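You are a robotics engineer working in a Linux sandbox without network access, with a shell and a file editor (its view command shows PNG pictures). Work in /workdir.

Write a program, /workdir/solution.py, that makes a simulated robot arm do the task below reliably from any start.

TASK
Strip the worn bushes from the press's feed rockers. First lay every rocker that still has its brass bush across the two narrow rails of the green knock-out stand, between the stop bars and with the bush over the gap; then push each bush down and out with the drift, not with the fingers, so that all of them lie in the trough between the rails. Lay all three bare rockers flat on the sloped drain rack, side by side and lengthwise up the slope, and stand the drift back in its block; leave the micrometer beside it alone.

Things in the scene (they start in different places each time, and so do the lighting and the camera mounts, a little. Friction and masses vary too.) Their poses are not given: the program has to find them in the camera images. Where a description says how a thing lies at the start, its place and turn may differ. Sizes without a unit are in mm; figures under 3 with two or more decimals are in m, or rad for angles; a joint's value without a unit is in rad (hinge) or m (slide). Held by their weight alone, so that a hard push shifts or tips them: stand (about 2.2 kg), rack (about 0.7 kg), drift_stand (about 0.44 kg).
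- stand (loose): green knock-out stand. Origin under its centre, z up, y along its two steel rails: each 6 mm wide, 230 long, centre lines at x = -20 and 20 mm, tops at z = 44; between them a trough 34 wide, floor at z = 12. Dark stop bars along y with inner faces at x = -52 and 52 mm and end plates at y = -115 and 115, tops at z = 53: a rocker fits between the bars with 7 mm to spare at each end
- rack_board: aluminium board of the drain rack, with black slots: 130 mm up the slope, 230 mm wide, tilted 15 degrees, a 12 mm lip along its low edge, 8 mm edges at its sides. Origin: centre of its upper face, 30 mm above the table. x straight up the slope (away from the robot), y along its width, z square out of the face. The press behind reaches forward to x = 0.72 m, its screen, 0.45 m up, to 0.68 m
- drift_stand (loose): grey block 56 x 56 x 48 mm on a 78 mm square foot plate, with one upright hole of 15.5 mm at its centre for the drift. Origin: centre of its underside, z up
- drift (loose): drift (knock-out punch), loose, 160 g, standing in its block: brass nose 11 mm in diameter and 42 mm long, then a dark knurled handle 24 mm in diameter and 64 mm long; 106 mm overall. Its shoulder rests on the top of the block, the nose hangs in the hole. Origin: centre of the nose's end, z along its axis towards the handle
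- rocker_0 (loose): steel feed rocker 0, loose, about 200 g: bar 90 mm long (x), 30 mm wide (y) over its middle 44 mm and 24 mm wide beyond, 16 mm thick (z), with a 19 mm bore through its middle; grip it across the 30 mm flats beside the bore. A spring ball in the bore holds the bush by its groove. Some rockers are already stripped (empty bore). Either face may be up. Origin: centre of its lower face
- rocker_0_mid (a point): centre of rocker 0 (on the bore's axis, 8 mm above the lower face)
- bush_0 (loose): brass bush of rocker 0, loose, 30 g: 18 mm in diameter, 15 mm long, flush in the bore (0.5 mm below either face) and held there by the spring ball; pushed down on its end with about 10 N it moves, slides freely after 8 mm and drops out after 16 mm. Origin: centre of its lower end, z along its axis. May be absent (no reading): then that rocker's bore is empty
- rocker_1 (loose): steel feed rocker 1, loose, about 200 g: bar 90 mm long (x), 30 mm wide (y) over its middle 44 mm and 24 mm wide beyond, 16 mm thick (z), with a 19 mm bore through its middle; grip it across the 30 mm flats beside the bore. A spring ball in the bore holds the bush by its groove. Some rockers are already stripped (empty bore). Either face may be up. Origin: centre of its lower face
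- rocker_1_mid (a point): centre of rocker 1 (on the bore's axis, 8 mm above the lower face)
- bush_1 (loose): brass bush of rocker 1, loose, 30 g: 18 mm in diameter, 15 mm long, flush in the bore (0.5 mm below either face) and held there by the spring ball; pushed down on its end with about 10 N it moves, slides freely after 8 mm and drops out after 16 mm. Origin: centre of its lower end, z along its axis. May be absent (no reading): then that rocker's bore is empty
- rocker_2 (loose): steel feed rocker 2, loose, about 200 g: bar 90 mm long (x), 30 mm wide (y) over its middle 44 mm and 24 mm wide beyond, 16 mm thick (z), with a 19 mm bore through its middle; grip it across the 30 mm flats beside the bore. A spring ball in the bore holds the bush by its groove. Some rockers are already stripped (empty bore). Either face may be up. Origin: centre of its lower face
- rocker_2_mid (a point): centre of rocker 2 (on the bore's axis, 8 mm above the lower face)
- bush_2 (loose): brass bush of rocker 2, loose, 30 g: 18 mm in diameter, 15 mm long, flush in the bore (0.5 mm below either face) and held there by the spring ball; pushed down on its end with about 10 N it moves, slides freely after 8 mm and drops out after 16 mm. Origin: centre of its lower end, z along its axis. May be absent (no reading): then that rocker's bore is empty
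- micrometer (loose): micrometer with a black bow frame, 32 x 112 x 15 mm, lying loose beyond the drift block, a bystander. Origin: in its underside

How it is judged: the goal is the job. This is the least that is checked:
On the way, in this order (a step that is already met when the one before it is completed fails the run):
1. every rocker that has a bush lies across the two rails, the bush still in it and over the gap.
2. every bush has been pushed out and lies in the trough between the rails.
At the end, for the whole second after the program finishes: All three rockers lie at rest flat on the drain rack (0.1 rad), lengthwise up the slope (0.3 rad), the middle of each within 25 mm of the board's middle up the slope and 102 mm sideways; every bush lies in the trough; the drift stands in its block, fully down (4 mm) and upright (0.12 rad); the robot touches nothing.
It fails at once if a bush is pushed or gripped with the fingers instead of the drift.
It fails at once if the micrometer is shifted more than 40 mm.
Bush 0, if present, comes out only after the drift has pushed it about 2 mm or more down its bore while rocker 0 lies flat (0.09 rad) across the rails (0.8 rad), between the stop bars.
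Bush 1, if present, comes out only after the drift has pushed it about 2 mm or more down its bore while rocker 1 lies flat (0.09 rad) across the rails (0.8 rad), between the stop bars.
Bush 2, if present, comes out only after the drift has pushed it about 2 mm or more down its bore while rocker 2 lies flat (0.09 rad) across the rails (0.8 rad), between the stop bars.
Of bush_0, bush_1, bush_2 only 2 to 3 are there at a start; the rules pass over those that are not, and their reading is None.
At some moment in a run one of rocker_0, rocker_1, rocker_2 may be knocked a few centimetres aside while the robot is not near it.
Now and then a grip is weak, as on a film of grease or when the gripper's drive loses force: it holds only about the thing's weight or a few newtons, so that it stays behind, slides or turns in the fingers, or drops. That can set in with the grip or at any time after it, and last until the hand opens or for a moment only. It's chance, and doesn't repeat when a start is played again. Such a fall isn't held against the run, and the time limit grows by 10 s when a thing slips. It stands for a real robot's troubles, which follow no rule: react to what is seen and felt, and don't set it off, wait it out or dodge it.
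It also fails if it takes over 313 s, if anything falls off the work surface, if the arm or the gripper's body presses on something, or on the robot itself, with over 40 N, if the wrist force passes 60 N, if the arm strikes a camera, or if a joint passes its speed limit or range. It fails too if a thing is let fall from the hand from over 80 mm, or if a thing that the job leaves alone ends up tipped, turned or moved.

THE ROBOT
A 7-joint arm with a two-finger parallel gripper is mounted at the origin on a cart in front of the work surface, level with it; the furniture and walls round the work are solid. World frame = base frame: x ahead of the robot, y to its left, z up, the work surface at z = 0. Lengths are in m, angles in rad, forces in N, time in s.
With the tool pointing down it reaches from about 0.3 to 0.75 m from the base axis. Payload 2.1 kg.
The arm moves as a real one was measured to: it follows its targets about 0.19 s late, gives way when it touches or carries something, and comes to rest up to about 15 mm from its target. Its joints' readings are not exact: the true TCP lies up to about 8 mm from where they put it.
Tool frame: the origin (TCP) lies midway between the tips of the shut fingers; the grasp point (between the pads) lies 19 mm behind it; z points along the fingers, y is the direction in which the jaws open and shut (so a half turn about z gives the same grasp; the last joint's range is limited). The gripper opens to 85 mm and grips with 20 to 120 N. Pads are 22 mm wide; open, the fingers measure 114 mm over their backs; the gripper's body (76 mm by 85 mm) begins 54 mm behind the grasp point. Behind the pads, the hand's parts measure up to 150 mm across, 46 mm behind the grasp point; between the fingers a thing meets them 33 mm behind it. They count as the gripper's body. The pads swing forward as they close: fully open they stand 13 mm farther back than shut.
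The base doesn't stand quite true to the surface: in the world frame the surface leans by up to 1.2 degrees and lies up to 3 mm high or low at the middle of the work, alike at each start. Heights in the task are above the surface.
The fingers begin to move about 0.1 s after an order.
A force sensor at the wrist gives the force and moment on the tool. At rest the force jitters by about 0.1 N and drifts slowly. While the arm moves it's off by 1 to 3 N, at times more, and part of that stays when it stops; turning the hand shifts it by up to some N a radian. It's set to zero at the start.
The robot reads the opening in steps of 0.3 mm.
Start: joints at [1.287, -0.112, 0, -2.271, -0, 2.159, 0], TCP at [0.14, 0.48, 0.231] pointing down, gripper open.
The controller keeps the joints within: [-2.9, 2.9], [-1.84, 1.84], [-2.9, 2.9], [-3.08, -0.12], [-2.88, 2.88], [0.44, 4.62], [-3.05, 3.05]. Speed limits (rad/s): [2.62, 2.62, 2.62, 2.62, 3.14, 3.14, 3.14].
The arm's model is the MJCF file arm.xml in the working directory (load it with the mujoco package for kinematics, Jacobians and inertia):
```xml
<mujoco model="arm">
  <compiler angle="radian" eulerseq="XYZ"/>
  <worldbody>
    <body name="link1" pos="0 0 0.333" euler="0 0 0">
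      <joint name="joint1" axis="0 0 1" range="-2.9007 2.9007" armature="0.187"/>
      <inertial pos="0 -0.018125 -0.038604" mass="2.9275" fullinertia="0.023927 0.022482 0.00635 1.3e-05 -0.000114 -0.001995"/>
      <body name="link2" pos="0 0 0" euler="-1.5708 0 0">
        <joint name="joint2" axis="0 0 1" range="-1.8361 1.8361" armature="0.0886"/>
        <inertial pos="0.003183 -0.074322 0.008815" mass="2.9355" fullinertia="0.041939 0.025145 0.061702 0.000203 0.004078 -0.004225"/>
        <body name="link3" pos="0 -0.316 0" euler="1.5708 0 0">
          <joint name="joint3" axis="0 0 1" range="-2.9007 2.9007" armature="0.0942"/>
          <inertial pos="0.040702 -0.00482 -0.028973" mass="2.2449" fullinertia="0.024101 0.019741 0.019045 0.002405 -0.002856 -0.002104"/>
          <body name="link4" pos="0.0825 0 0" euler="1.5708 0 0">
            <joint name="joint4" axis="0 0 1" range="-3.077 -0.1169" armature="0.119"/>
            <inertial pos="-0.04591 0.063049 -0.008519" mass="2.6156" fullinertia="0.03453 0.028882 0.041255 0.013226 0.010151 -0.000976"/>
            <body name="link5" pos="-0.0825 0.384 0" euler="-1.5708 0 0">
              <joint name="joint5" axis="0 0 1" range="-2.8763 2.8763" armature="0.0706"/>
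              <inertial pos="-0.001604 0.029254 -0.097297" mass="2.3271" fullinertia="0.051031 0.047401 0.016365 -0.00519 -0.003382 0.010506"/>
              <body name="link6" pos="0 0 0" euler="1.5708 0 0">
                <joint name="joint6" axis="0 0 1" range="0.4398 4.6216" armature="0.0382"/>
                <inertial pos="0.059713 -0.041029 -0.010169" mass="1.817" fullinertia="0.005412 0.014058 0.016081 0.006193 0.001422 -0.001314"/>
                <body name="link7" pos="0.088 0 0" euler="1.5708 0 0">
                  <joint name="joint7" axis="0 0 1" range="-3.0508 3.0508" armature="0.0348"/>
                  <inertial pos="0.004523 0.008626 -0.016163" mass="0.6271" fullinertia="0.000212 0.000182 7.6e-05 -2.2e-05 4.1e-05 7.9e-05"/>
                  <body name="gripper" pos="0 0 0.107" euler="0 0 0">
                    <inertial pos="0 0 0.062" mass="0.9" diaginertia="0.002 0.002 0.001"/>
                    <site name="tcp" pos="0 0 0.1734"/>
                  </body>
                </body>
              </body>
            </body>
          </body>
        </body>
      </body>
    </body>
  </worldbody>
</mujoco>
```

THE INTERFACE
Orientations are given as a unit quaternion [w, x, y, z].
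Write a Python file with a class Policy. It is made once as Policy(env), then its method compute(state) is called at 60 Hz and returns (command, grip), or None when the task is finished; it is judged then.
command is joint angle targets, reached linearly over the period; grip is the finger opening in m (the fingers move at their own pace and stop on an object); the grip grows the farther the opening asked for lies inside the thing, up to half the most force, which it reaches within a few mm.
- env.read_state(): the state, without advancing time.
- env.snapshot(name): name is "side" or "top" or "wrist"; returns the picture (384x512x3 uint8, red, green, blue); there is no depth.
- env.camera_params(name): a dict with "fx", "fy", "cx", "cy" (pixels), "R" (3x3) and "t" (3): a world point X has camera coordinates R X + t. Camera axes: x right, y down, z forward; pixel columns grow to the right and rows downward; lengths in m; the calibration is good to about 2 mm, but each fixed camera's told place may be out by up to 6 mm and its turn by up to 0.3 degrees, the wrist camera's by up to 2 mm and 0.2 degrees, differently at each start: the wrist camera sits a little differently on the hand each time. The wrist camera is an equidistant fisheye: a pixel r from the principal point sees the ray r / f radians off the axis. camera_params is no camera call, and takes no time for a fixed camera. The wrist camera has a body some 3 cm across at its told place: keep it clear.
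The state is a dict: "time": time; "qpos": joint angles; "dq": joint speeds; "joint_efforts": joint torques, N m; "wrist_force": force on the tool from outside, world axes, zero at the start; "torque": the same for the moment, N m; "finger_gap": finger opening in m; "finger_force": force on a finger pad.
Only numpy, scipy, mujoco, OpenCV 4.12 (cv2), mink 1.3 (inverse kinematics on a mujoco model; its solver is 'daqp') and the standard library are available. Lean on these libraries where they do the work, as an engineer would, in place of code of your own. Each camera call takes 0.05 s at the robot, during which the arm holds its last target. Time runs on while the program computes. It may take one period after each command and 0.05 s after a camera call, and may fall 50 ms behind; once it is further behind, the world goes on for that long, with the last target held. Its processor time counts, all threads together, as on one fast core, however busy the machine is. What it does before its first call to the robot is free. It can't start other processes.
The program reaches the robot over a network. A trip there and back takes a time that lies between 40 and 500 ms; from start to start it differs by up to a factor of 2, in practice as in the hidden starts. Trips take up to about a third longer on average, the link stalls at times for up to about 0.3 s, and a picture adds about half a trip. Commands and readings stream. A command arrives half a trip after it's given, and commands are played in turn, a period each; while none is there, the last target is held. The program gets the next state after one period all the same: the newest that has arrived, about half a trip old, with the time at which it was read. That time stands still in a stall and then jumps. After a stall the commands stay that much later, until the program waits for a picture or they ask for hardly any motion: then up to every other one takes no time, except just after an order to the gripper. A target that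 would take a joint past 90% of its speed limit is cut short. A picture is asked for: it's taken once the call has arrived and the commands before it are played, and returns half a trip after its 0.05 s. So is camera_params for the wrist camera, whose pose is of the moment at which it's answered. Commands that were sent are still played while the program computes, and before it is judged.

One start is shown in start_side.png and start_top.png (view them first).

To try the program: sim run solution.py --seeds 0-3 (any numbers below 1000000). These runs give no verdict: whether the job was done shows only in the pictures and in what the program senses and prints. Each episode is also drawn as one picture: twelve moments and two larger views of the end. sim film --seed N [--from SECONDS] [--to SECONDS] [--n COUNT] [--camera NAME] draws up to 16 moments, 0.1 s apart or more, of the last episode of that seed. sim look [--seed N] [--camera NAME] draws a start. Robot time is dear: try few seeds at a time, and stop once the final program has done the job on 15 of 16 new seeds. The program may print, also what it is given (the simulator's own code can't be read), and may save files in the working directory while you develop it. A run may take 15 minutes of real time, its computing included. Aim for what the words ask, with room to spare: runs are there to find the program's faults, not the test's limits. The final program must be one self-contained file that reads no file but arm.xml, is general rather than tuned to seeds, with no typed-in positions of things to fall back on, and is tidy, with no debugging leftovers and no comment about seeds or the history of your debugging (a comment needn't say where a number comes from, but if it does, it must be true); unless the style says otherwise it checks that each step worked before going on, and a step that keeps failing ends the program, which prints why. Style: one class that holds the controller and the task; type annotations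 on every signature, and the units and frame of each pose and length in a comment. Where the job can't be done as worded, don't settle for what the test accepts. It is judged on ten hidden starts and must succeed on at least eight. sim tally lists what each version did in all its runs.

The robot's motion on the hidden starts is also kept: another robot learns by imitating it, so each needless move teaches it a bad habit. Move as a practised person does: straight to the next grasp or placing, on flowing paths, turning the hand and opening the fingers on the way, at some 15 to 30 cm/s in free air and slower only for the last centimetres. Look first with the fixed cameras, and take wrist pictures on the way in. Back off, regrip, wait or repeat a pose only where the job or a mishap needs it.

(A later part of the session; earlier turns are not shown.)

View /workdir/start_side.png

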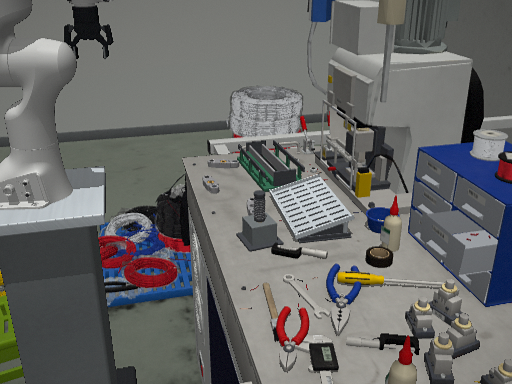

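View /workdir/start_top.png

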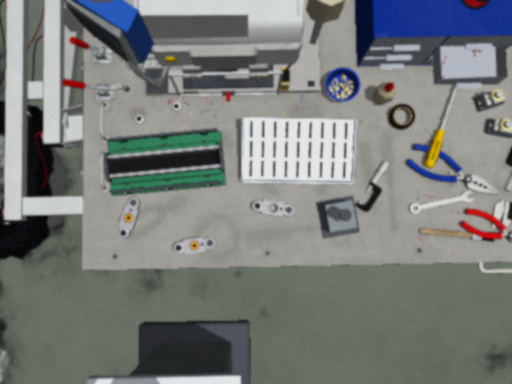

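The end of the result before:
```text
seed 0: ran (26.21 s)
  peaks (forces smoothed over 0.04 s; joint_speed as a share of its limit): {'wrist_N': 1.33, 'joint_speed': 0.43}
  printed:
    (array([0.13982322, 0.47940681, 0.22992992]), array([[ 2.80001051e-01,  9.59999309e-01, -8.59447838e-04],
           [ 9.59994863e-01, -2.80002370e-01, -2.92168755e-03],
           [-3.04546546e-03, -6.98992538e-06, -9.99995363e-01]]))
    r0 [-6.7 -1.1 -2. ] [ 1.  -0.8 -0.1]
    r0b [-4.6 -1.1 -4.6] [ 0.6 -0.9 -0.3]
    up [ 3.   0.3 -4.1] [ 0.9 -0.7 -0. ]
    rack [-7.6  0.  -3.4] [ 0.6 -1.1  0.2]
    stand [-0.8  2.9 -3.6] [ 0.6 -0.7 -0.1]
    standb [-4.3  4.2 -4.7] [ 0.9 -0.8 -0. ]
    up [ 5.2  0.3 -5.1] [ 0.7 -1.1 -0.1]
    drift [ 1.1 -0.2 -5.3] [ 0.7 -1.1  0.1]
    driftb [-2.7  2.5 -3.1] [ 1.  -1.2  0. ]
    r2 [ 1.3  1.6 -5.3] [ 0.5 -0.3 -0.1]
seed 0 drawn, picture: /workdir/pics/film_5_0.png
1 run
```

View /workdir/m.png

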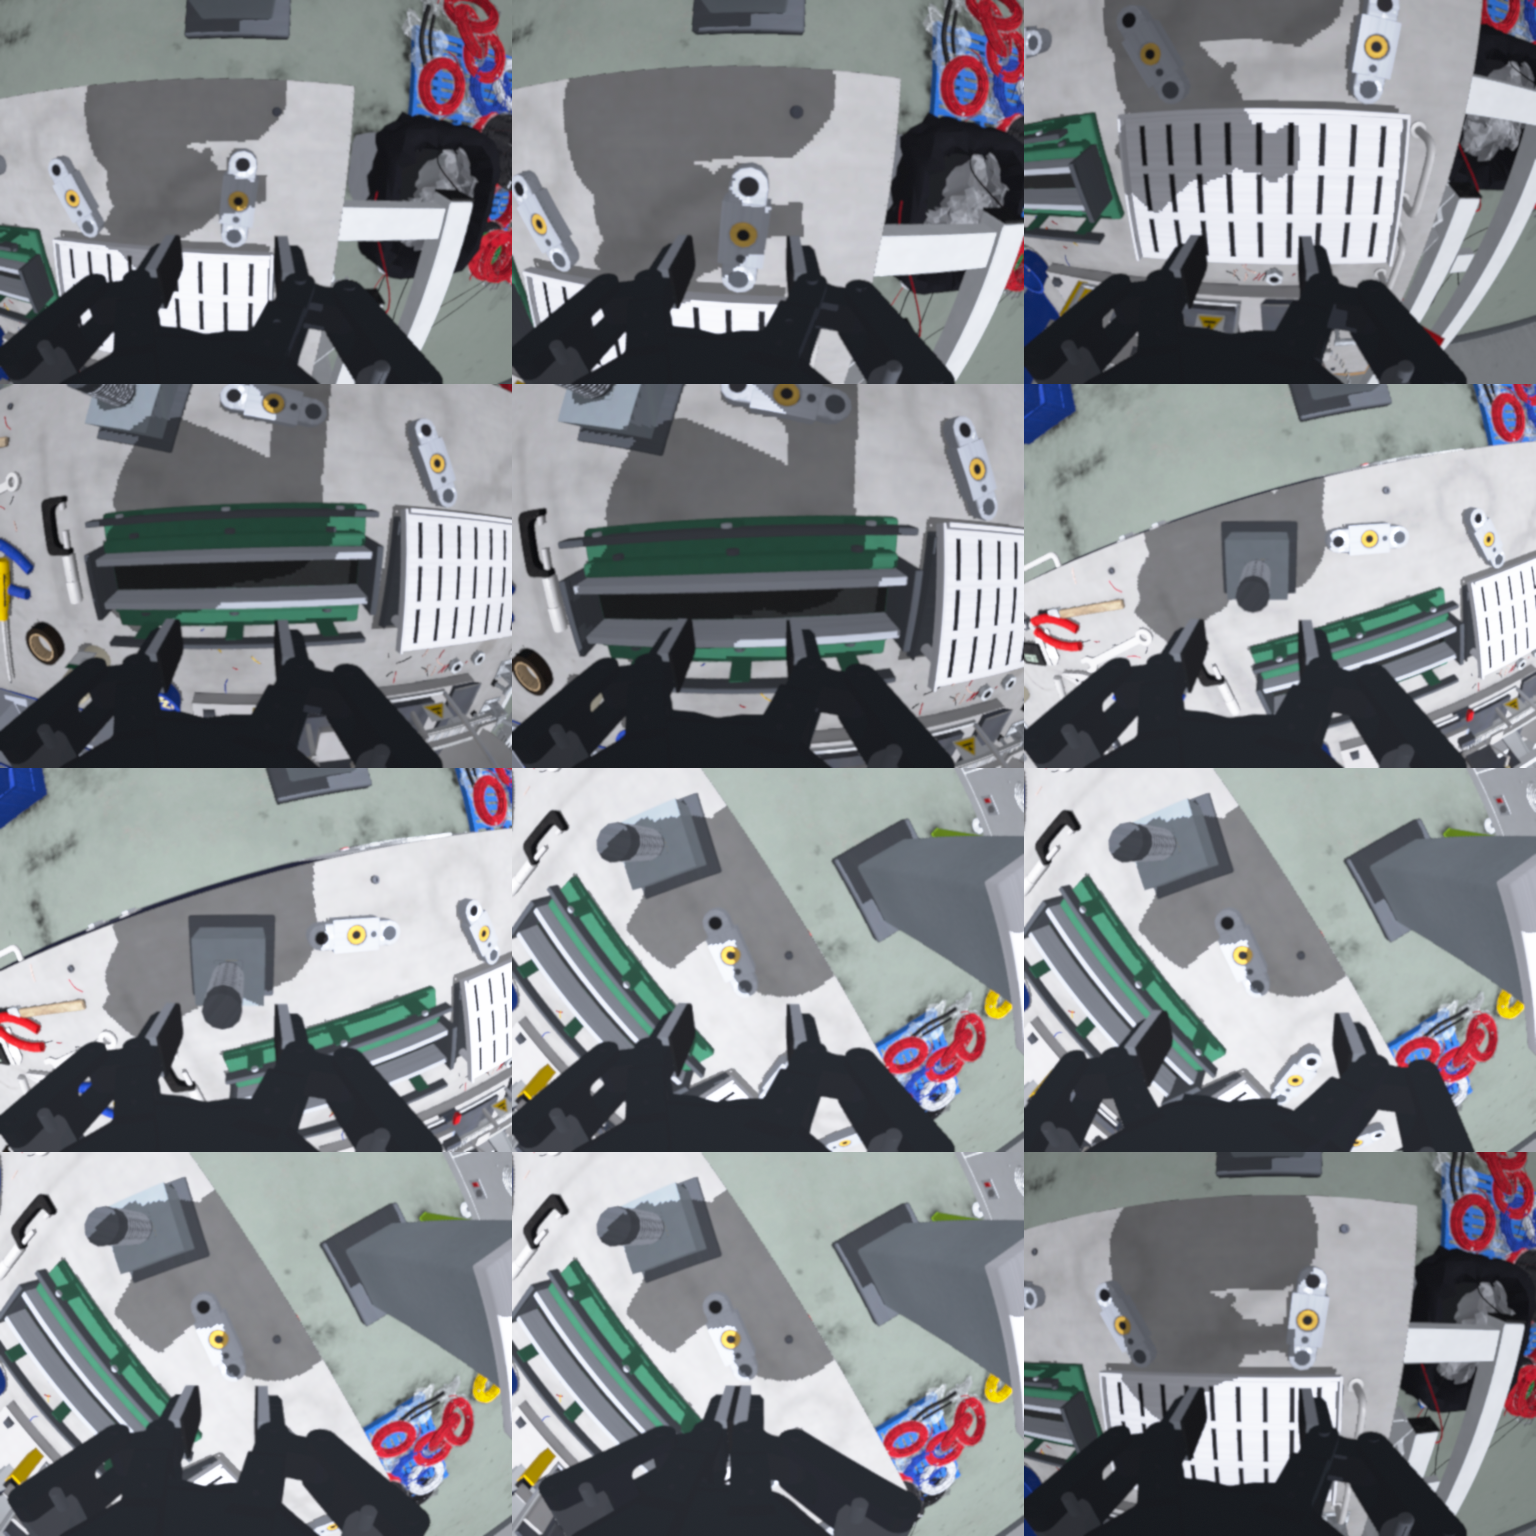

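```bash
cd /workdir; python -c "import matplotlib" ; cat > dev/ident.py <<'E'
import pickle,numpy as np,mujoco
np.set_printoptions(precision=4,suppress=True,linewidth=170)
l,p,t=pickle.load(open('data/probe1.pkl','rb'))
m=mujoco.MjModel.from_xml_path('arm.xml'); d=mujoco.MjData(m)
T=np.array([x[0]['time'] for x in l]); Q=np.array([x[0]['qpos'] for x in l]); V=np.array([x[0]['dq'] for x in l]); C=np.array([x[1] for x in l]); E=np.array([x[0]['joint_efforts'] for x in l])
print(np.round(np.diff(T)[:200]*60,1))
G=[]
for q in Q:
    d.qpos[:]=q; d.qvel[:]=0; mujoco.mj_forward(m,d); G.append(d.qfrc_bias.copy())
G=np.array(G)
for i in list(range(0,230,8)): print(i,round(T[i],3),(C[i]-Q[i])*1000,V[i][[0,1,3,5]])
for x in p:
    d.qpos[:]=x['c']['qpos']; mujoco.mj_kinematics(m,d); R=d.site_xmat[0].reshape(3,3); pp=d.site_xpos[0]
    P=x['p']; print(x['n'],x['a']['time'],x['b']['time'],x['c']['time'],x['c']['finger_gap'],R.T@(-P['R'].T@P['t']-pp))
print(P['R']@R)
# regress error on velocity, sign, acc
from scipy.ndimage import gaussian_filter1d as gf
A=np.gradient(gf(V,1.5,axis=0),axis=0)*60
for dl in [2,3,4,5,6,7,8]:
  print('delay',dl)
  for j in [0,1,3,5,6]:
    e=(np.roll(C,dl,0)-Q)[:,j]; k=(abs(V[:,j])>0.02); k[:10]=0
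    X=np.c_[V[:,j],np.sign(V[:,j]),A[:,j],np.ones(len(e))]
    c=np.linalg.lstsq(X[k],e[k],rcond=None)[0]; print(' ',j,c,np.std(X[k]@c-e[k]).round(4))
for i in range(len(T)-1):
    if T[i+1]-T[i]>0.08: print(i,(C[i]-Q[i])*1000,E[i]-G[i])
E
python dev/ident.py
```

```bash
cd /workdir; python -c "
import sys; sys.path.insert(0,'dev')
from v import *
l,p,t=pickle.load(open('data/probe1.pkl','rb'))
P={x['n']:x for x in p}
def o(n,z,x,y,h,w,r): return ortho(P[n]['im'],P[n]['p'],z,x-h*r/2+1e-9,x+h*r/2,y-w*r/2+1e-9,y+w*r/2,r,True)
a=np.hstack([o('r0b',.016,.482,.07,600,400,.0002),o('driftb',.016,.447,-.253,600,600,.0002),o('driftb',.048,.44,-.37,600,600,.0002)])
b=np.hstack([o('stand',.044,.592,-.29,500,900,.0003),cv2.resize(P['stand']['im'][100:300,60:340],(700,500),interpolation=cv2.INTER_CUBIC)])
cv2.imwrite('m.png',np.vstack([a,b])[...,::-1])
"
```

View /workdir/m.png

```text
[ 8.   1.   1.   1.5  1.   1.   1.   0.5  1.   0.   0.   0.   4.   1.   1.   0.5  1.   2.   1.   1.   1.   0.5  1.   1.   1.   1.5  1.   0.5  1.   1.5  1.   0.5  1.
  1.   1.   1.   0.   0.   3.5  1.   0.5  1.   1.5  1.   1.   1.   1.   1.   1.   0.5  1.   1.5  1.   0.5  1.   1.5  1.   1.   1.   1.   0.5  0.5  1.   2.   0.5  1.
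  1.5  1.   0.   1.   2.   1.   1.   0.5  1.   1.5  1.   1.   1.   0.5  1.   1.5  1.   1.   1.5  0.5  0.5  1.   1.5  1.   1.   1.   1.   0.5  0.5  1.   2.   1.   1.
  1.   1.   1.   1.   1.   1.   1.   1.   1.   1.   1.   0.5  1.   1.5  1.   1.   1.   1.   1.   1.   1.   1.   1.   1.   0.   1.   2.   1.   1.   1.   1.   1.   1.
  0.5  1.   1.   1.   0.5  1.   2.   1.5  1.   0.5  1.   1.   1.   1.   1.   1.   1.   1.   1.   1.   1.   1.   1.   1.   1.   1.   1.   1.   1.   1.   1.   0.5  1.
  1.   1.5  1.   1.   1.   1.   1.   1.   1.   1.   1.   1.5  1.   0.   1.   1.5  1.   1.   1.   1.   1.   1.   1.   1.   1.   1.   1.  16.   1.   1.   1.   1.5  1.
  0.5  1. ]
0 0.0 [-0.0001 -0.0022 -0.0025 -0.0033 -0.0003  0.0012  0.0014] [-0.002  -0.0007 -0.0001  0.0032]
8 0.25 [-1.7488 -1.4619  0.0012 -2.2434 -0.0018  0.785   0.7884] [-0.      0.0007  0.     -0.0015]
16 0.375 [-10.8926  -9.1746  -0.0003 -13.5216  -0.0117   4.8438   4.8086] [ 0.0006  0.0058 -0.0068  0.0007]
24 0.517 [-32.1443 -26.1583  -0.0003 -37.9987  -0.034   13.8825  13.5515] [-0.0018 -0.0007 -0.0105  0.0005]
32 0.65 [-66.318  -52.3809   0.0011 -75.7086  -0.0745  28.3781  26.8059] [-0.0522 -0.0005 -0.0368 -0.    ]
40 0.792 [-106.4762  -85.733     0.0004 -119.8553   -0.1374   47.8279   38.2149] [-0.1609 -0.0138 -0.0971  0.0011]
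48 0.925 [-151.2566 -114.7543    0.0072 -158.5205   -0.2235   68.2346   44.6208] [-0.2875 -0.1029 -0.2224  0.068 ]
56 1.058 [-198.3669 -126.2128    0.3416 -178.1962   -0.3269   81.1812   44.6541] [-0.4294 -0.2016 -0.3518  0.1297]
64 1.192 [-244.0895 -115.1305    1.3588 -174.6427   -0.4317   90.568    38.7089] [-0.5766 -0.2557 -0.4292  0.1707]
72 1.325 [-282.1712  -81.7074    3.1776 -148.2212   -0.5155   97.738    30.2392] [-0.723  -0.2492 -0.4461  0.2055]
80 1.45 [-311.9031  -32.6432    4.9811 -106.4715   -0.556   103.912    24.5963] [-0.8455 -0.1851 -0.4008  0.2345]
88 1.583 [-314.2577   25.7443    6.3864  -49.9851   -0.5376  103.1979   25.0633] [-0.9336 -0.0658 -0.2955  0.2622]
96 1.708 [-302.5538   81.0257    7.0668    6.4879   -0.4649   97.9415   31.7231] [-0.9592  0.0134 -0.1921  0.2564]
104 1.858 [-249.7594  126.7433    7.5273   59.8048   -0.3545   81.8586   42.8014] [-0.907   0.1592 -0.0176  0.2324]
112 1.983 [-210.0343  151.5744    7.6134   97.3036   -0.2404   62.6637   53.3556] [-0.8027  0.2772  0.0538  0.2553]
120 2.125 [-154.7347  145.7071    7.6148  112.6225   -0.139    39.5779   56.5255] [-0.6441  0.3834  0.2123  0.1731]
128 2.258 [-108.9668  121.0062    7.616   102.824    -0.0617   25.3039   52.6916] [-0.4912  0.4015  0.2922  0.0996]
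136 2.383 [-71.6129  88.5361   7.6168  80.0176  -0.0235  17.4326  44.4833] [-0.3533  0.3546  0.283   0.0535]
144 2.525 [-36.5179  49.8762   7.6165  48.7353  -0.0134  12.7598  32.5292] [-0.2129  0.2578  0.217   0.0198]
152 2.658 [-15.9954  22.9675   7.6132  25.7329  -0.0143  11.2324  22.869 ] [-0.1036  0.1521  0.133   0.0027]
160 2.792 [-8.0792  9.1227  7.6156 13.3825 -0.0096 11.1619 16.3601] [-0.0214  0.06    0.0559 -0.0012]
168 2.925 [-7.4419  5.2734  7.618   9.5366 -0.0115 11.1638 12.3598] [0.0003 0.0036 0.0081 0.    ]
176 3.058 [-7.441   5.2303  7.6178  9.1182 -0.0105 11.1632 10.9005] [-0.0024 -0.0014  0.0021 -0.0028]
184 3.192 [-7.443   5.2322  7.6167  9.087  -0.0111 11.1642 10.4569] [-0.0011 -0.0015 -0.0007 -0.0012]
192 3.325 [-7.4412  5.2497  7.6144  9.0832 -0.0101 11.188  10.3217] [ 0.0007 -0.0015  0.0012 -0.0007]
200 3.708 [-7.44   15.3862  7.6158  6.4225 -0.0105 23.9809 10.2685] [-0.0011  0.0011  0.0004 -0.0001]
208 3.842 [-7.4442 54.2452  7.615  -1.6911 -0.0128 70.9763 10.2667] [-0.0011  0.0024 -0.0005  0.0004]
216 3.967 [ -7.4413 106.0365   7.616   -8.3865  -0.0151 127.332   10.2406] [0.0006 0.0923 0.0009 0.1297]
224 4.108 [ -7.4428 122.3148   7.6165  -7.1854  -0.0154 136.6302  10.2289] [ 0.0008  0.2991 -0.0505  0.3787]
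r0 3.325 3.4917 3.575 0.050085 [-0.0786 -0.0173 -0.1423]
r0b 4.975 5.1417 5.225 0.050085 [-0.0786 -0.0173 -0.1423]
up 6.725 6.8917 6.9667 0.050085 [-0.0786 -0.0173 -0.1423]
rack 8.675 8.825 8.9083 0.050085 [-0.0786 -0.0173 -0.1423]
stand 11.2083 11.3833 11.4583 0.050085 [-0.0786 -0.0173 -0.1423]
standb 12.8417 13.0333 13.1 0.050085 [-0.0786 -0.0173 -0.1423]
up 14.6917 14.8583 14.9417 0.050085 [-0.0786 -0.0173 -0.1423]
drift 16.6417 16.7917 16.8833 0.050085 [-0.0786 -0.0173 -0.1423]
driftb 18.3 18.5167 18.5917 0.050085 [-0.0786 -0.0173 -0.1423]
r2 20.7917 20.95 21.0333 0.050085 [-0.0786 -0.0173 -0.1423]
g0.085 22.0167 22.15 22.3917 0.085065 [-0.0786 -0.0173 -0.1423]
g0.03 23.4083 23.55 23.6417 0.029945 [-0.0786 -0.0173 -0.1423]
g0.0 24.6417 24.8083 24.875 0.0 [-0.0786 -0.0173 -0.1423]
[[-0.0005 -1.     -0.0002]
 [ 0.9519 -0.0005 -0.3066]
 [ 0.3066 -0.0003  0.9519]]
delay 2
  0 [ 0.2689  0.0038  0.0356 -0.0061] 0.0114
  1 [ 0.2088  0.0294  0.0403 -0.0085] 0.0158
  3 [ 0.3122  0.0141  0.0443 -0.0003] 0.0175
  5 [ 0.2288  0.0267  0.0248 -0.0061] 0.0149
  6 [ 0.2567  0.0192  0.0297 -0.0007] 0.012
delay 3
  0 [ 0.2552  0.0035  0.0321 -0.006 ] 0.0102
  1 [ 0.2081  0.0275  0.0376 -0.0087] 0.0147
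  3 [ 0.3032  0.0133  0.0404 -0.0006] 0.0163
  5 [ 0.2195  0.026   0.0225 -0.0059] 0.0138
  6 [ 0.2432  0.019   0.0259 -0.0004] 0.0113
delay 4
  0 [ 0.2412  0.0032  0.0288 -0.0059] 0.0091
  1 [ 0.2065  0.0256  0.0347 -0.0089] 0.0136
  3 [ 0.2936  0.0125  0.0366 -0.0009] 0.0151
  5 [ 0.2096  0.0253  0.0201 -0.0057] 0.0128
  6 [ 0.2294  0.0188  0.0223 -0.0001] 0.0108
delay 5
  0 [ 0.2269  0.0029  0.0256 -0.0058] 0.0081
  1 [ 0.2042  0.0237  0.0319 -0.0091] 0.0127
  3 [ 0.2833  0.0118  0.0328 -0.0012] 0.0141
  5 [ 0.1989  0.0247  0.0178 -0.0056] 0.0119
  6 [0.2151 0.0186 0.0189 0.0001] 0.0104
delay 6
  0 [ 0.2123  0.0027  0.0225 -0.0057] 0.0073
  1 [ 0.2009  0.022   0.029  -0.0093] 0.0119
  3 [ 0.2723  0.0111  0.0292 -0.0014] 0.0131
  5 [ 0.1875  0.0242  0.0154 -0.0055] 0.0112
  6 [0.2004 0.0184 0.0156 0.0003] 0.0101
delay 7
  0 [ 0.1975  0.0025  0.0196 -0.0056] 0.0066
  1 [ 0.1967  0.0203  0.0261 -0.0094] 0.0111
  3 [ 0.2607  0.0105  0.0256 -0.0016] 0.0123
  5 [ 0.1754  0.0237  0.0132 -0.0053] 0.0106
  6 [0.1853 0.0183 0.0125 0.0004] 0.0099
delay 8
  0 [ 0.1824  0.0023  0.0169 -0.0055] 0.0059
  1 [ 0.1915  0.0187  0.0232 -0.0096] 0.0105
  3 [ 0.2485  0.01    0.0222 -0.0019] 0.0116
  5 [ 0.1626  0.0233  0.0109 -0.0052] 0.0102
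  6 [0.1698 0.0182 0.0096 0.0005] 0.0098
0 [-0.0001 -0.0022 -0.0025 -0.0033 -0.0003  0.0012  0.0014] [-0.4191 -0.2718 -0.4195  0.2921 -0.0065  0.0738  0.1057]
192 [-7.4412  5.2497  7.6144  9.0832 -0.0101 11.188  10.3217] [-0.4833 -0.241   0.1812  1.4581  0.1451  0.7937  0.3241]
276 [-7.4496 -8.3402  7.6177 -0.8318 -0.0164 10.1659 10.1805] [-0.4687 -1.2106  0.2474  1.2827  0.1764  0.733   0.3513]
366 [ -8.1065 -10.7647   7.5418   1.6598  -0.0133 -22.0484 -16.3267] [-0.1248 -0.6854  0.5798  0.4575 -0.1791 -0.6256 -0.3031]
463 [ -8.3039   5.397    7.5411   8.6357  18.2705  17.341  -26.498 ] [-0.3415 -0.414   0.3173  1.5767  0.5758  0.8998 -0.3624]
468 [ -8.311    5.3986   7.5396   8.5886  18.2741  17.3313 -26.4824] [-0.3972 -0.4945  0.3155  1.5451  0.5901  0.9909 -0.3443]
504 [-135.3797   43.8356    7.5417  110.7405   56.1315 -128.4897 -179.3889] [-2.7977  0.0484 -1.6209  1.9056  1.1114 -0.4107 -0.3864]
606 [ -7.1916   8.4115   7.3798  26.6354 -15.6043 -29.7456  -9.9622] [ 0.1926 -0.3655  0.6969  1.6048 -0.8316 -0.6679 -0.2928]
690 [ -7.1932  -3.3015   7.3832   3.9009 -15.4     10.562   -9.9645] [ 0.1668 -1.4477  0.6806  1.5101 -0.8027  0.7765 -0.3349]
786 [ -7.9907 -16.2162   7.3077  -9.251  -14.5244 -10.7531 -11.6058] [-0.0703 -1.4517  0.569   0.2949 -0.8122 -0.3073 -0.3132]
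878 [ -3.2644 -23.6633   6.2191 -23.4884 -14.5272  21.0273  18.092 ] [ 0.4115 -2.0614  0.7918  0.1467 -0.5555  0.8013  0.3025]
888 [ -3.2632 -23.6575   6.2209 -23.175  -14.5274  20.6669  17.3982] [ 0.3876 -2.0376  0.7625  0.1755 -0.5337  0.7885  0.3259]
972 [ -3.2597  -6.2496   6.2128  -4.3881 -14.5257  16.3608  17.2786] [ 0.4936 -1.0197  0.8507  0.8402 -0.5584  0.8113  0.3116]
1104 [  0.8283 -24.4728  -1.1558 -21.4965 -14.2006  20.8239 -10.1997] [ 0.4978 -1.8325  0.4133  0.1414 -0.8012  0.8818 -0.3409]
1164 [  0.8315 -24.4699  -1.1579 -21.4687 -14.2001  20.7278 -10.023 ] [ 0.5568 -1.8759  0.42    0.1492 -0.8081  0.8698 -0.317 ]
1224 [  0.8338 -24.4708  -1.157  -21.4413 -14.1986  20.6701 -10.0229] [ 0.5016 -1.8633  0.3818  0.1952 -0.8033  0.8646 -0.343 ]
1263 [  0.8304 -24.472   -1.1584 -21.4373 -14.2001  20.6689 -10.0196] [ 0.4799 -1.8454  0.3934  0.2116 -0.7754  0.8783 -0.3631]
1280 [  0.8314 -24.47    -1.1578 -21.4374 -14.2011  20.6682 -10.0164] [ 0.5032 -1.8888  0.3456  0.1448 -0.8011  0.8625 -0.3913]
Traceback (most recent call last):
  File "<string>", line 1, in <module>
    import matplotlib
ModuleNotFoundError: No module named 'matplotlib'
```

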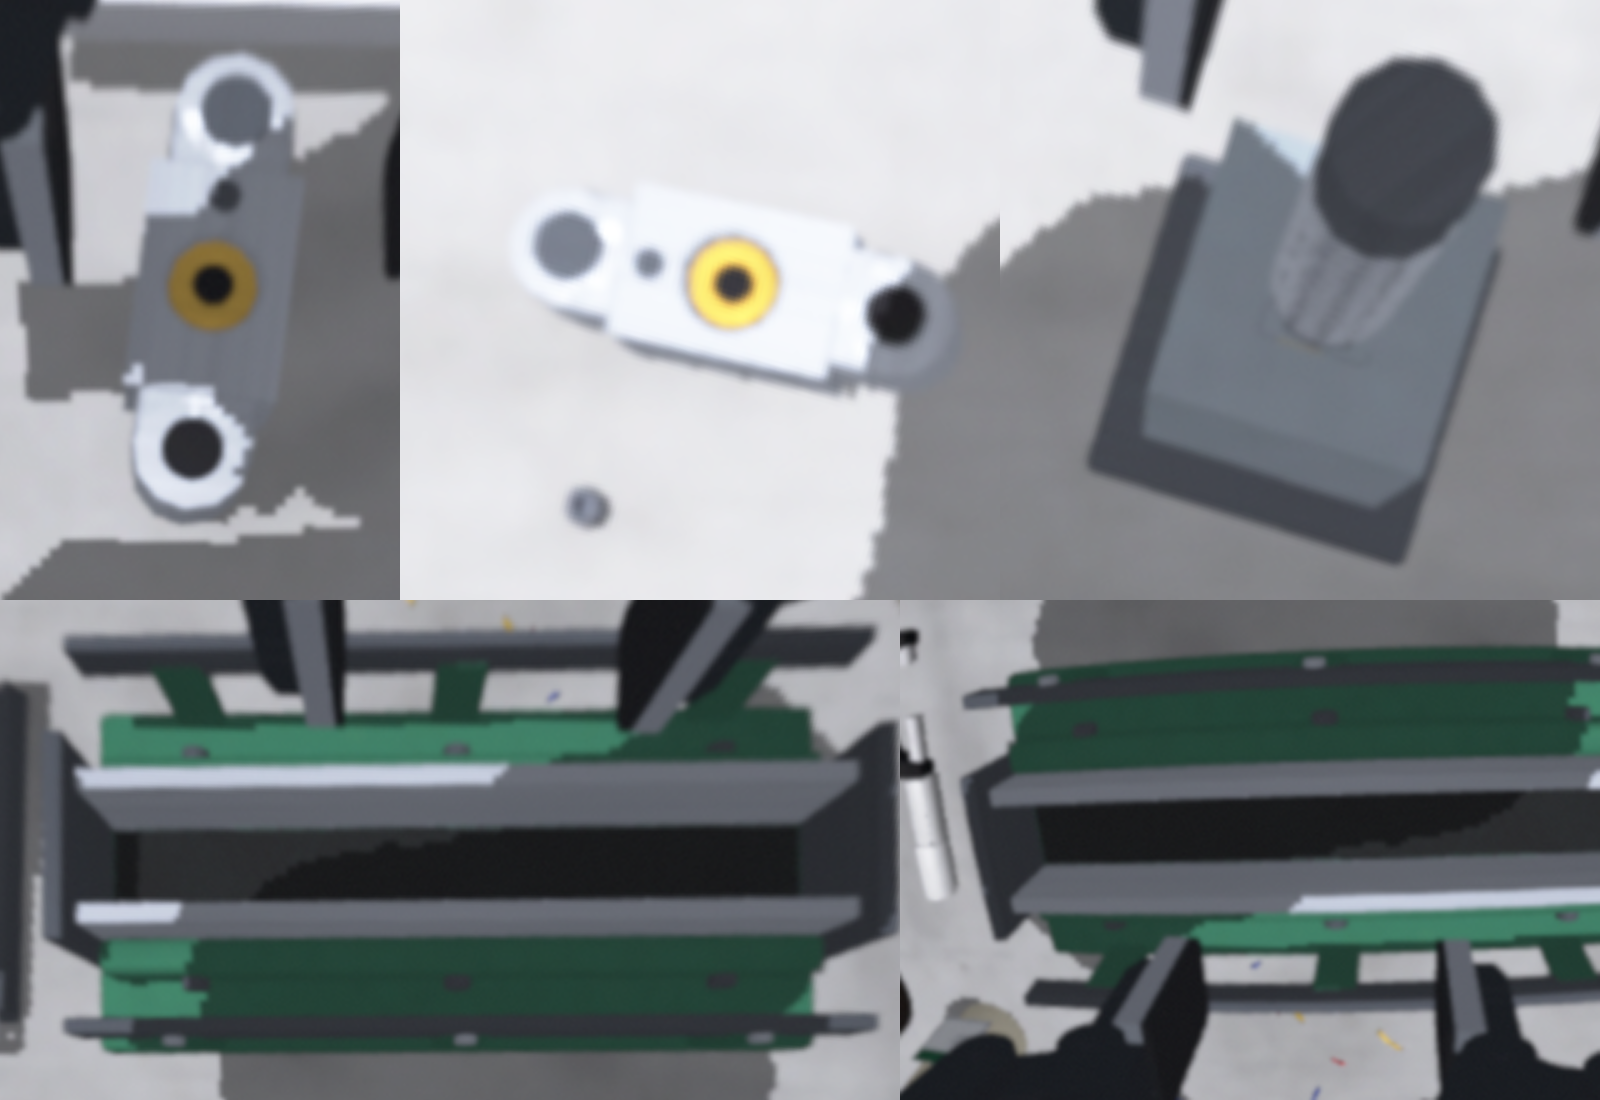

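```bash
cd /workdir; cat > dev/ident2.py <<'E'
import pickle,numpy as np,mujoco,sys
np.set_printoptions(precision=3,suppress=True,linewidth=170)
l,p,t=pickle.load(open('data/probe1.pkl','rb'))
m=mujoco.MjModel.from_xml_path('arm.xml'); d=mujoco.MjData(m)
T=np.array([x[0]['time'] for x in l]); Q=np.array([x[0]['qpos'] for x in l]); V=np.array([x[0]['dq'] for x in l]); C=np.array([x[1] for x in l]); E=np.array([x[0]['joint_efforts'] for x in l])
# command clock: piecewise between pictures
Tc=np.zeros(len(T)); br=[0,1]+[i+1 for i in range(len(T)-1) if any(abs(T[i+1]-x['c']['time'])<0.04 and T[i]<=x['a']['time'] for x in p)]+[len(T)]
br=sorted(set(br+[i for i in range(1,len(T)) if any(T[i]==x['a']['time'] and T[i-1]<T[i] for x in p)]))
for a,b in zip(br[:-1],br[1:]):
    k=np.arange(a,b); Tc[k]=k/60+np.median(T[k]-k/60)
print(br)
from scipy.ndimage import gaussian_filter1d as gf
Tu,iu=np.unique(T,return_index=True); tg=np.arange(0,T[-1],1/60)
Vg=np.array([np.interp(tg,Tu,V[iu,j]) for j in range(7)]).T; Ag=np.gradient(gf(Vg,1.5,axis=0),axis=0)*60
A=np.array([np.interp(T,tg,Ag[:,j]) for j in range(7)]).T
G=[];Js=[];MA=[]
for q,v,a in zip(Q,V,A):
    d.qpos[:]=q; d.qvel[:]=v; mujoco.mj_forward(m,d); G.append(d.qfrc_bias.copy())
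    J=np.zeros((6,7)); mujoco.mj_jac(m,d,J[:3],J[3:],d.xpos[8],8); Js.append(J)
    r=np.zeros(7); mujoco.mj_mulM(m,d,r,a); MA.append(r)
G=np.array(G);Js=np.array(Js);MA=np.array(MA)
Pl=np.einsum('nki,nkj->nij',Js[:,:3],Js[:,:3]);Pr=np.einsum('nki,nkj->nij',Js[:,3:],Js[:,3:])
mv=lambda P,x:np.einsum('nij,nj->ni',P,x)
dg=lambda x:x[:,:,None]*np.eye(7)
for dl in np.arange(0.04,0.2,0.015):
    e=np.array([np.interp(T-dl,Tc,C[:,j]) for j in range(7)]).T-Q
    X=np.concatenate([mv(Pl,e)[...,None],mv(Pr,e)[...,None],dg(e),-mv(Pl,V)[...,None],-mv(Pr,V)[...,None],-dg(V),dg(np.ones_like(e))],2)
    y=E-G
    c=np.linalg.lstsq(X.reshape(-1,X.shape[2]),y.ravel(),rcond=None)[0]
    print(round(dl,3),(X@c-y).std(0),'\n  ',c[:9],c[9:18],c[18:])
for j in range(7):
    k=abs(V[:,j])>0.01
    if k.sum()<20: continue
    X=np.c_[np.sign(V[:,j]),V[:,j],np.ones(len(V))]; y=(E-G-MA)[:,j]
    c=np.linalg.lstsq(X[k],y[k],rcond=None)[0]; print(j,c,(X[k]@c-y[k]).std(),k.sum())
E
python dev/ident2.py
```

```text
[0, 1, 192, 193, 276, 277, 366, 367, 468, 469, 606, 607, 690, 691, 786, 787, 888, 889, 972, 973, 1104, 1105, 1164, 1165, 1224, 1225, 1284]
0.04 [0.46  0.419 0.324 0.438 0.166 0.338 0.231] 
   [120.849   5.331   6.805  18.774  26.366  10.074  36.049  12.016   3.69 ] [21.301  1.336  3.034  2.855 34.871  2.619  5.559  1.512  0.797] [ 0.041 -0.628  0.338  0.55  -0.075  0.262 -0.031]
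0.055 [0.456 0.393 0.325 0.42  0.154 0.316 0.22 ] 
   [132.818   6.043   7.873  19.87   26.985  11.318  36.387  13.343   4.408] [22.639  1.449  3.259  3.163 35.285  2.975  5.714  1.776  0.94 ] [ 0.04  -0.58   0.333  0.528 -0.067  0.243 -0.025]
0.07 [0.452 0.366 0.326 0.401 0.141 0.291 0.206] 
   [146.711   6.82    9.22   21.028  27.751  12.726  36.621  14.773   5.217] [24.093  1.558  3.524  3.479 35.467  3.359  5.777  2.036  1.087] [ 0.04  -0.526  0.327  0.504 -0.059  0.223 -0.02 ]
0.085 [0.448 0.337 0.329 0.379 0.128 0.264 0.19 ] 
   [162.934   7.639  10.937  22.241  28.67   14.292  36.75   16.286   6.09 ] [25.676  1.653  3.839  3.8   35.306  3.765  5.745  2.279  1.227] [ 0.041 -0.465  0.321  0.476 -0.052  0.201 -0.014]
0.1 [0.445 0.309 0.333 0.354 0.115 0.235 0.172] 
   [181.967   8.465  13.142  23.501  29.732  15.991  36.785  17.852   6.974] [27.399  1.723  4.21   4.123 34.673  4.18   5.619  2.492  1.347] [ 0.046 -0.398  0.315  0.444 -0.046  0.178 -0.008]
0.115 [0.443 0.281 0.339 0.326 0.102 0.204 0.153] 
   [204.255   9.245  15.951  24.801  30.902  17.765  36.745  19.427   7.793] [29.236  1.755  4.639  4.443 33.483  4.584  5.4    2.658  1.431] [ 0.054 -0.323  0.308  0.409 -0.04   0.154 -0.003]
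0.13 [0.443 0.254 0.346 0.297 0.09  0.173 0.134] 
   [230.396   9.93   19.524  26.131  32.137  19.531  36.651  20.965   8.468] [31.174  1.741  5.125  4.758 31.594  4.951  5.094  2.765  1.467] [ 0.066 -0.241  0.301  0.369 -0.036  0.131  0.   ]
0.145 [0.446 0.232 0.357 0.269 0.081 0.143 0.119] 
   [260.863  10.478  23.982  27.483  33.38   21.164  36.521  22.412   8.927] [33.139  1.676  5.653  5.068 28.927  5.248  4.704  2.8    1.449] [ 0.083 -0.15   0.295  0.323 -0.033  0.109  0.002]
0.16 [0.454 0.217 0.371 0.244 0.077 0.117 0.11 ] 
   [295.898  10.865  29.357  28.845  34.589  22.507  36.368  23.711   9.13 ] [34.991  1.559  6.188  5.368 25.429  5.44   4.232  2.752  1.382] [ 0.106 -0.051  0.289  0.271 -0.032  0.088  0.002]
0.175 [0.468 0.216 0.388 0.229 0.078 0.1   0.11 ] 
   [335.249  11.09   35.499  30.196  35.745  23.388  36.193  24.808   9.078] [36.505  1.399  6.664  5.652 21.047  5.491  3.678  2.616  1.277] [ 0.133  0.055  0.282  0.213 -0.032  0.07  -0.   ]
0.19 [0.49  0.234 0.41  0.232 0.085 0.097 0.117] 
   [377.602  11.174  41.919  31.51   36.858  23.658  35.998  25.658   8.815] [37.323  1.206  6.98   5.906 15.739  5.378  3.045  2.393  1.15 ] [ 0.162  0.166  0.276  0.15  -0.034  0.053 -0.004]
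0 [ 0.757 -0.293 -0.085] 0.07628389295501044 482
1 [ 0.996  0.253 -1.107] 0.1466692704256456 597
2 [ 0.841 -3.642 -0.015] 0.03628156004634312 33
3 [0.657 0.027 0.831] 0.10132250002450756 581
4 [ 0.891 -0.133  0.063] 0.029110948451152304 56
5 [ 0.723 -0.038  0.101] 0.05611576163440729 550
6 [ 0.327 -0.069 -0.011] 0.029534413855952703 491
```

```bash
cd /workdir; cat >> dev/ident2.py <<'E'
print('----')
Kq=np.array([40,30,50,25,35,25,10.]);Dq=np.array([4,6,5,5,3,2,1.])
# static fit
k=(abs(V).max(1)<0.008)&(abs(C-np.roll(C,25,0)).max(1)<1e-3)
e=C-Q
X=np.concatenate([mv(Pl,e)[...,None],mv(Pr,e)[...,None],dg(e),dg(np.ones_like(e))],2)[k]; y=(E-G)[k]
c=np.linalg.lstsq(X.reshape(-1,X.shape[2]),y.ravel(),rcond=None)[0]; print(k.sum(),c,(X@c-y).std(0))
K=400*Pl+15*Pr+np.diag(Kq); D=37*Pl+2*Pr+np.diag(Dq)
r=(E-G-mv(K,e))[k]; print(r.mean(0),r.std(0))
# implied command from efforts
Ci=Q+np.linalg.solve(K,(E-G+mv(D,V))[...,None])[...,0]
for i in range(20,640,12):
    best=min((np.linalg.norm((np.array([np.interp(i-s,np.arange(len(C)),C[:,j]) for j in range(7)])-Ci[i])),s) for s in np.arange(0,25,0.25))
    ci=np.array([np.interp(i-best[1],np.arange(len(C)),C[:,j]) for j in range(7)])
    print(i,round(T[i]-Tc[i],3),best[1],(ci-Ci[i])*1000, K[i]@(ci-Q[i])-D[i]@V[i]-MA[i])
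E
python dev/ident2.py | sed -n '/----/,$p'
```

```text
----
352 [432.82   15.432  50.701  29.016  40.889  23.508  34.699  24.748   9.941   0.236   0.35    0.22   -0.006   0.008  -0.031   0.072] [0.115 0.04  0.103 0.048 0.026 0.03  0.026]
[ 0.209  0.277  0.197  0.06   0.005 -0.02   0.067] [0.126 0.043 0.114 0.043 0.026 0.028 0.026]
20 -0.0 11.75 [ 1.097 -1.313  0.775 -1.328 -0.214  0.507 -3.725] [-0.3   -0.216 -0.239  0.14  -0.001  0.077  0.043]
32 -0.008 13.5 [ 0.862 -0.772  2.318 -0.435  1.139  1.105 -0.74 ] [-0.491 -1.256 -0.289  0.233  0.044  0.289  0.239]
44 -0.0 13.25 [-0.165 -1.804  4.519 -0.385 -0.154  0.21  -1.555] [-0.266 -2.351 -0.057  0.425  0.001  0.881  0.199]
56 -0.0 13.5 [ 1.775 -2.218  6.514 -0.372  0.448 -0.157 -2.788] [ 0.348 -2.321  0.472  0.419 -0.071  0.873  0.112]
68 -0.0 13.5 [ 1.158 -4.996  9.855 -2.659  1.902 -0.716 -1.34 ] [ 0.594 -2.373  0.845  0.22  -0.132  0.829  0.076]
80 -0.008 14.25 [  3.335 -10.018  12.106  -6.076   1.572  -1.624  -4.81 ] [ 1.022 -2.564  1.228  0.153 -0.212  0.781 -0.007]
92 -0.0 13.5 [ -2.166 -14.69   11.313 -10.199   1.623  -1.077  -5.305] [ 0.157 -1.531  0.595 -0.24  -0.233  0.741  0.003]
104 -0.0 13.25 [ -8.224 -11.958   9.748 -10.624   1.358   0.51   -6.949] [-0.734 -0.507 -0.118 -0.117 -0.146  0.743  0.125]
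116 0.0 13.0 [-9.932 -7.176  6.484 -7.462  0.058  1.526 -5.662] [-1.323 -0.238 -0.585  1.09  -0.061  0.783  0.204]
128 0.0 12.75 [-8.28  -3.025  3.458 -4.524 -0.011  2.735 -5.598] [-1.45   0.032 -0.684  1.168  0.027  0.791  0.256]
140 0.008 12.0 [-4.958 -1.676  2.042 -2.061  0.729  1.445 -2.038] [-1.306 -0.058 -0.581  1.369  0.095  0.827  0.28 ]
152 0.0 0.0 [-3.836 -2.195  1.179 -1.376  1.44  -0.045 -3.401] [-1.292 -0.067 -0.525  1.485  0.152  0.849  0.315]
164 -0.008 0.0 [-0.403 -5.295  0.323 -3.93   0.638 -0.334 -2.018] [-0.724 -0.301  0.004  1.437  0.12   0.782  0.256]
176 0.0 0.0 [ 0.855 -4.513 -0.58  -4.106  0.413  1.333 -5.049] [-0.379 -0.512  0.295  1.363  0.106  0.76   0.245]
188 0.0 0.0 [-0.095 -5.476  0.172 -5.014  1.689  1.313 -3.142] [-0.466 -0.509  0.199  1.355  0.124  0.749  0.262]
200 -0.0 5.0 [ 1.09  -4.193 -0.778 -4.655 -0.056  2.14  -2.213] [-0.404 -0.437  0.274  1.289  0.104  0.777  0.25 ]
212 -0.0 10.0 [-0.42  -2.891  0.627 -3.835  1.059  1.509 -4.025] [-0.449 -0.13   0.234  0.56   0.115  0.848  0.251]
224 -0.0 10.5 [ 0.64  -3.931 -0.429 -3.87   0.357  1.393 -2.196] [-0.442 -0.34   0.246  0.017  0.126  0.886  0.25 ]
236 -0.0 10.5 [-0.323 -3.917  0.234 -5.137  0.723  3.418 -5.541] [-0.399 -0.137  0.28  -0.093  0.128  0.89   0.261]
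248 -0.0 0.0 [ 0.937 -3.709 -0.693 -4.483  0.724  3.324 -2.118] [-0.451 -0.145  0.23   0.972  0.149  0.84   0.26 ]
260 -0.0 0.0 [-0.062 -3.49  -0.132 -3.278 -0.407  0.582 -2.721] [-0.414 -1.514  0.266  1.179  0.135  0.756  0.248]
272 -0.0 0.0 [ 0.309 -3.754 -0.317 -3.996  0.674  1.965 -2.142] [-0.415 -1.534  0.258  1.208  0.147  0.76   0.256]
284 -0.0 9.0 [ 0.539 -3.954 -0.413 -3.239  0.193  0.29  -2.741] [-0.425 -1.509  0.264  1.17   0.146  0.759  0.256]
296 -0.008 12.0 [ 0.836 -3.294 -0.296 -4.652  2.503  3.242 -4.367] [-0.66  -1.842  0.116  1.035  0.139  0.509  0.206]
308 -0.008 11.75 [ 0.174 -4.374  0.741 -5.264  0.471  2.606 -0.899] [-0.772 -2.087  0.181  1.01  -0.163 -0.629 -0.405]
320 -0.0 11.5 [-1.068 -4.842  1.535 -6.068 -0.371  0.925 -2.282] [-0.779 -2.104  0.052  0.875 -0.17  -0.687 -0.413]
332 0.008 14.25 [-0.071 -4.373  0.677 -4.843  1.363  1.261 -2.28 ] [-0.825 -2.132 -0.089  1.133 -0.13  -0.611 -0.395]
344 -0.0 24.5 [ 0.219 -3.785 -0.176 -3.986  0.559  1.272 -2.822] [-0.053 -1.127  0.636  0.42  -0.191 -0.56  -0.404]
356 -0.0 0.0 [-0.125 -4.619 -0.21  -3.304  0.397 -0.278 -3.177] [-0.131 -0.997  0.569  0.379 -0.177 -0.599 -0.394]
368 -0.008 0.0 [-0.544 -4.432 -0.016 -3.668  0.255  0.525 -3.901] [-0.173 -0.971  0.525  0.367 -0.17  -0.59  -0.396]
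380 0.0 10.25 [ 0.889 -4.733 -0.604 -4.442  0.379  1.479 -2.462] [-0.172 -0.951  0.535  0.36  -0.192 -0.554 -0.403]
392 0.0 10.0 [-0.6   -4.631  0.214 -4.231  1.198  1.265 -5.675] [-0.793 -0.761  0.174  1.262 -0.297  0.832 -0.407]
404 0.0 10.5 [-0.735 -4.708  0.643 -4.517  0.652  1.611 -4.057] [-0.891 -0.277  0.076  1.29  -0.355  0.839 -0.42 ]
416 -0.008 11.25 [-2.054 -4.859  1.077 -5.011  2.333  0.742 -7.242] [-0.895 -0.283 -0.058  1.291  0.034  0.846 -0.413]
428 0.0 11.0 [-0.709 -3.82   0.486 -3.657  0.865  1.14  -2.179] [-0.931 -0.361 -0.16   1.467  0.565  0.983 -0.398]
440 0.0 0.0 [-0.26  -4.109 -0.429 -3.293  1.144 -0.272 -1.553] [-0.647 -0.397  0.091  1.527  0.62   1.013 -0.381]
452 0.0 0.0 [-0.667 -4.658  0.417 -4.099 -0.232  0.784 -2.567] [-0.382 -0.788  0.341  1.514  0.58   1.003 -0.398]
464 0.0 0.0 [-0.133 -3.663 -0.421 -2.665  0.462 -0.95  -3.436] [-0.452 -0.76   0.268  1.482  0.589  0.983 -0.393]
476 0.0 9.0 [-0.652 -4.046  0.113 -3.241  0.847 -0.622 -2.96 ] [-0.468 -0.727  0.264  1.467  0.588  0.988 -0.387]
488 0.0 10.25 [ 0.765 -4.36  -0.593 -4.389  1.474  1.675 -2.808] [-0.82  -0.657  0.014  1.499  0.775  0.802 -0.386]
500 0.0 10.75 [-0.116 -5.145  1.109 -5.324  1.155  0.719 -2.591] [-0.696 -0.324  0.216  1.312  0.949 -0.376 -0.399]
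512 -0.017 14.25 [-3.013 -5.593  3.921 -6.855  0.649  2.882 -3.244] [-0.05  -0.456  0.545  1.154  0.848 -0.397 -0.392]
524 0.0 13.25 [-5.046 -6.827  4.303 -6.963  0.836 -0.778 -3.318] [-0.939 -0.413 -0.048  1.175  0.959 -0.533 -0.424]
536 0.0 13.0 [-9.653 -6.117  5.164 -5.622  0.478 -1.747 -9.403] [-1.608 -0.434 -0.651  1.317  0.263 -0.642 -0.454]
548 0.0 13.25 [-6.051 -4.705  3.309 -5.484  0.006 -0.548 -5.18 ] [-1.411 -0.28  -0.601  1.256 -0.701 -0.641 -0.43 ]
560 0.0 13.0 [-4.721 -1.852  1.979 -2.146  0.154  0.075 -5.931] [-1.384 -0.238 -0.524  1.546 -0.844 -0.653 -0.421]
572 0.0 13.25 [-2.648 -1.628  0.435 -1.106  1.196 -0.075 -4.268] [-1.302 -0.342 -0.463  1.652 -0.834 -0.618 -0.398]
584 0.0 0.0 [-1.425 -3.024 -0.078 -3.342 -0.444  1.28  -3.481] [-0.127 -0.398  0.464  1.637 -0.844 -0.607 -0.393]
596 0.0 0.0 [-1.761 -2.761 -0.034 -3.638  0.136  1.899 -3.385] [-0.178 -0.549  0.398  1.561 -0.842 -0.626 -0.391]
608 -0.008 3.0 [-1.512 -2.316 -0.184 -2.989  1.411  1.283 -4.7  ] [-0.129 -0.557  0.453  1.562 -0.834 -0.622 -0.4  ]
620 0.0 11.75 [-1.493 -3.152 -0.248 -2.661  1.226  1.306 -4.069] [-0.19  -0.617  0.406  1.589 -0.836 -0.599 -0.387]
632 0.0 10.25 [-2.063 -2.249  0.159 -2.932  0.203  0.76  -4.517] [-0.251 -0.411  0.347  1.076 -0.83   0.219 -0.385]
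```

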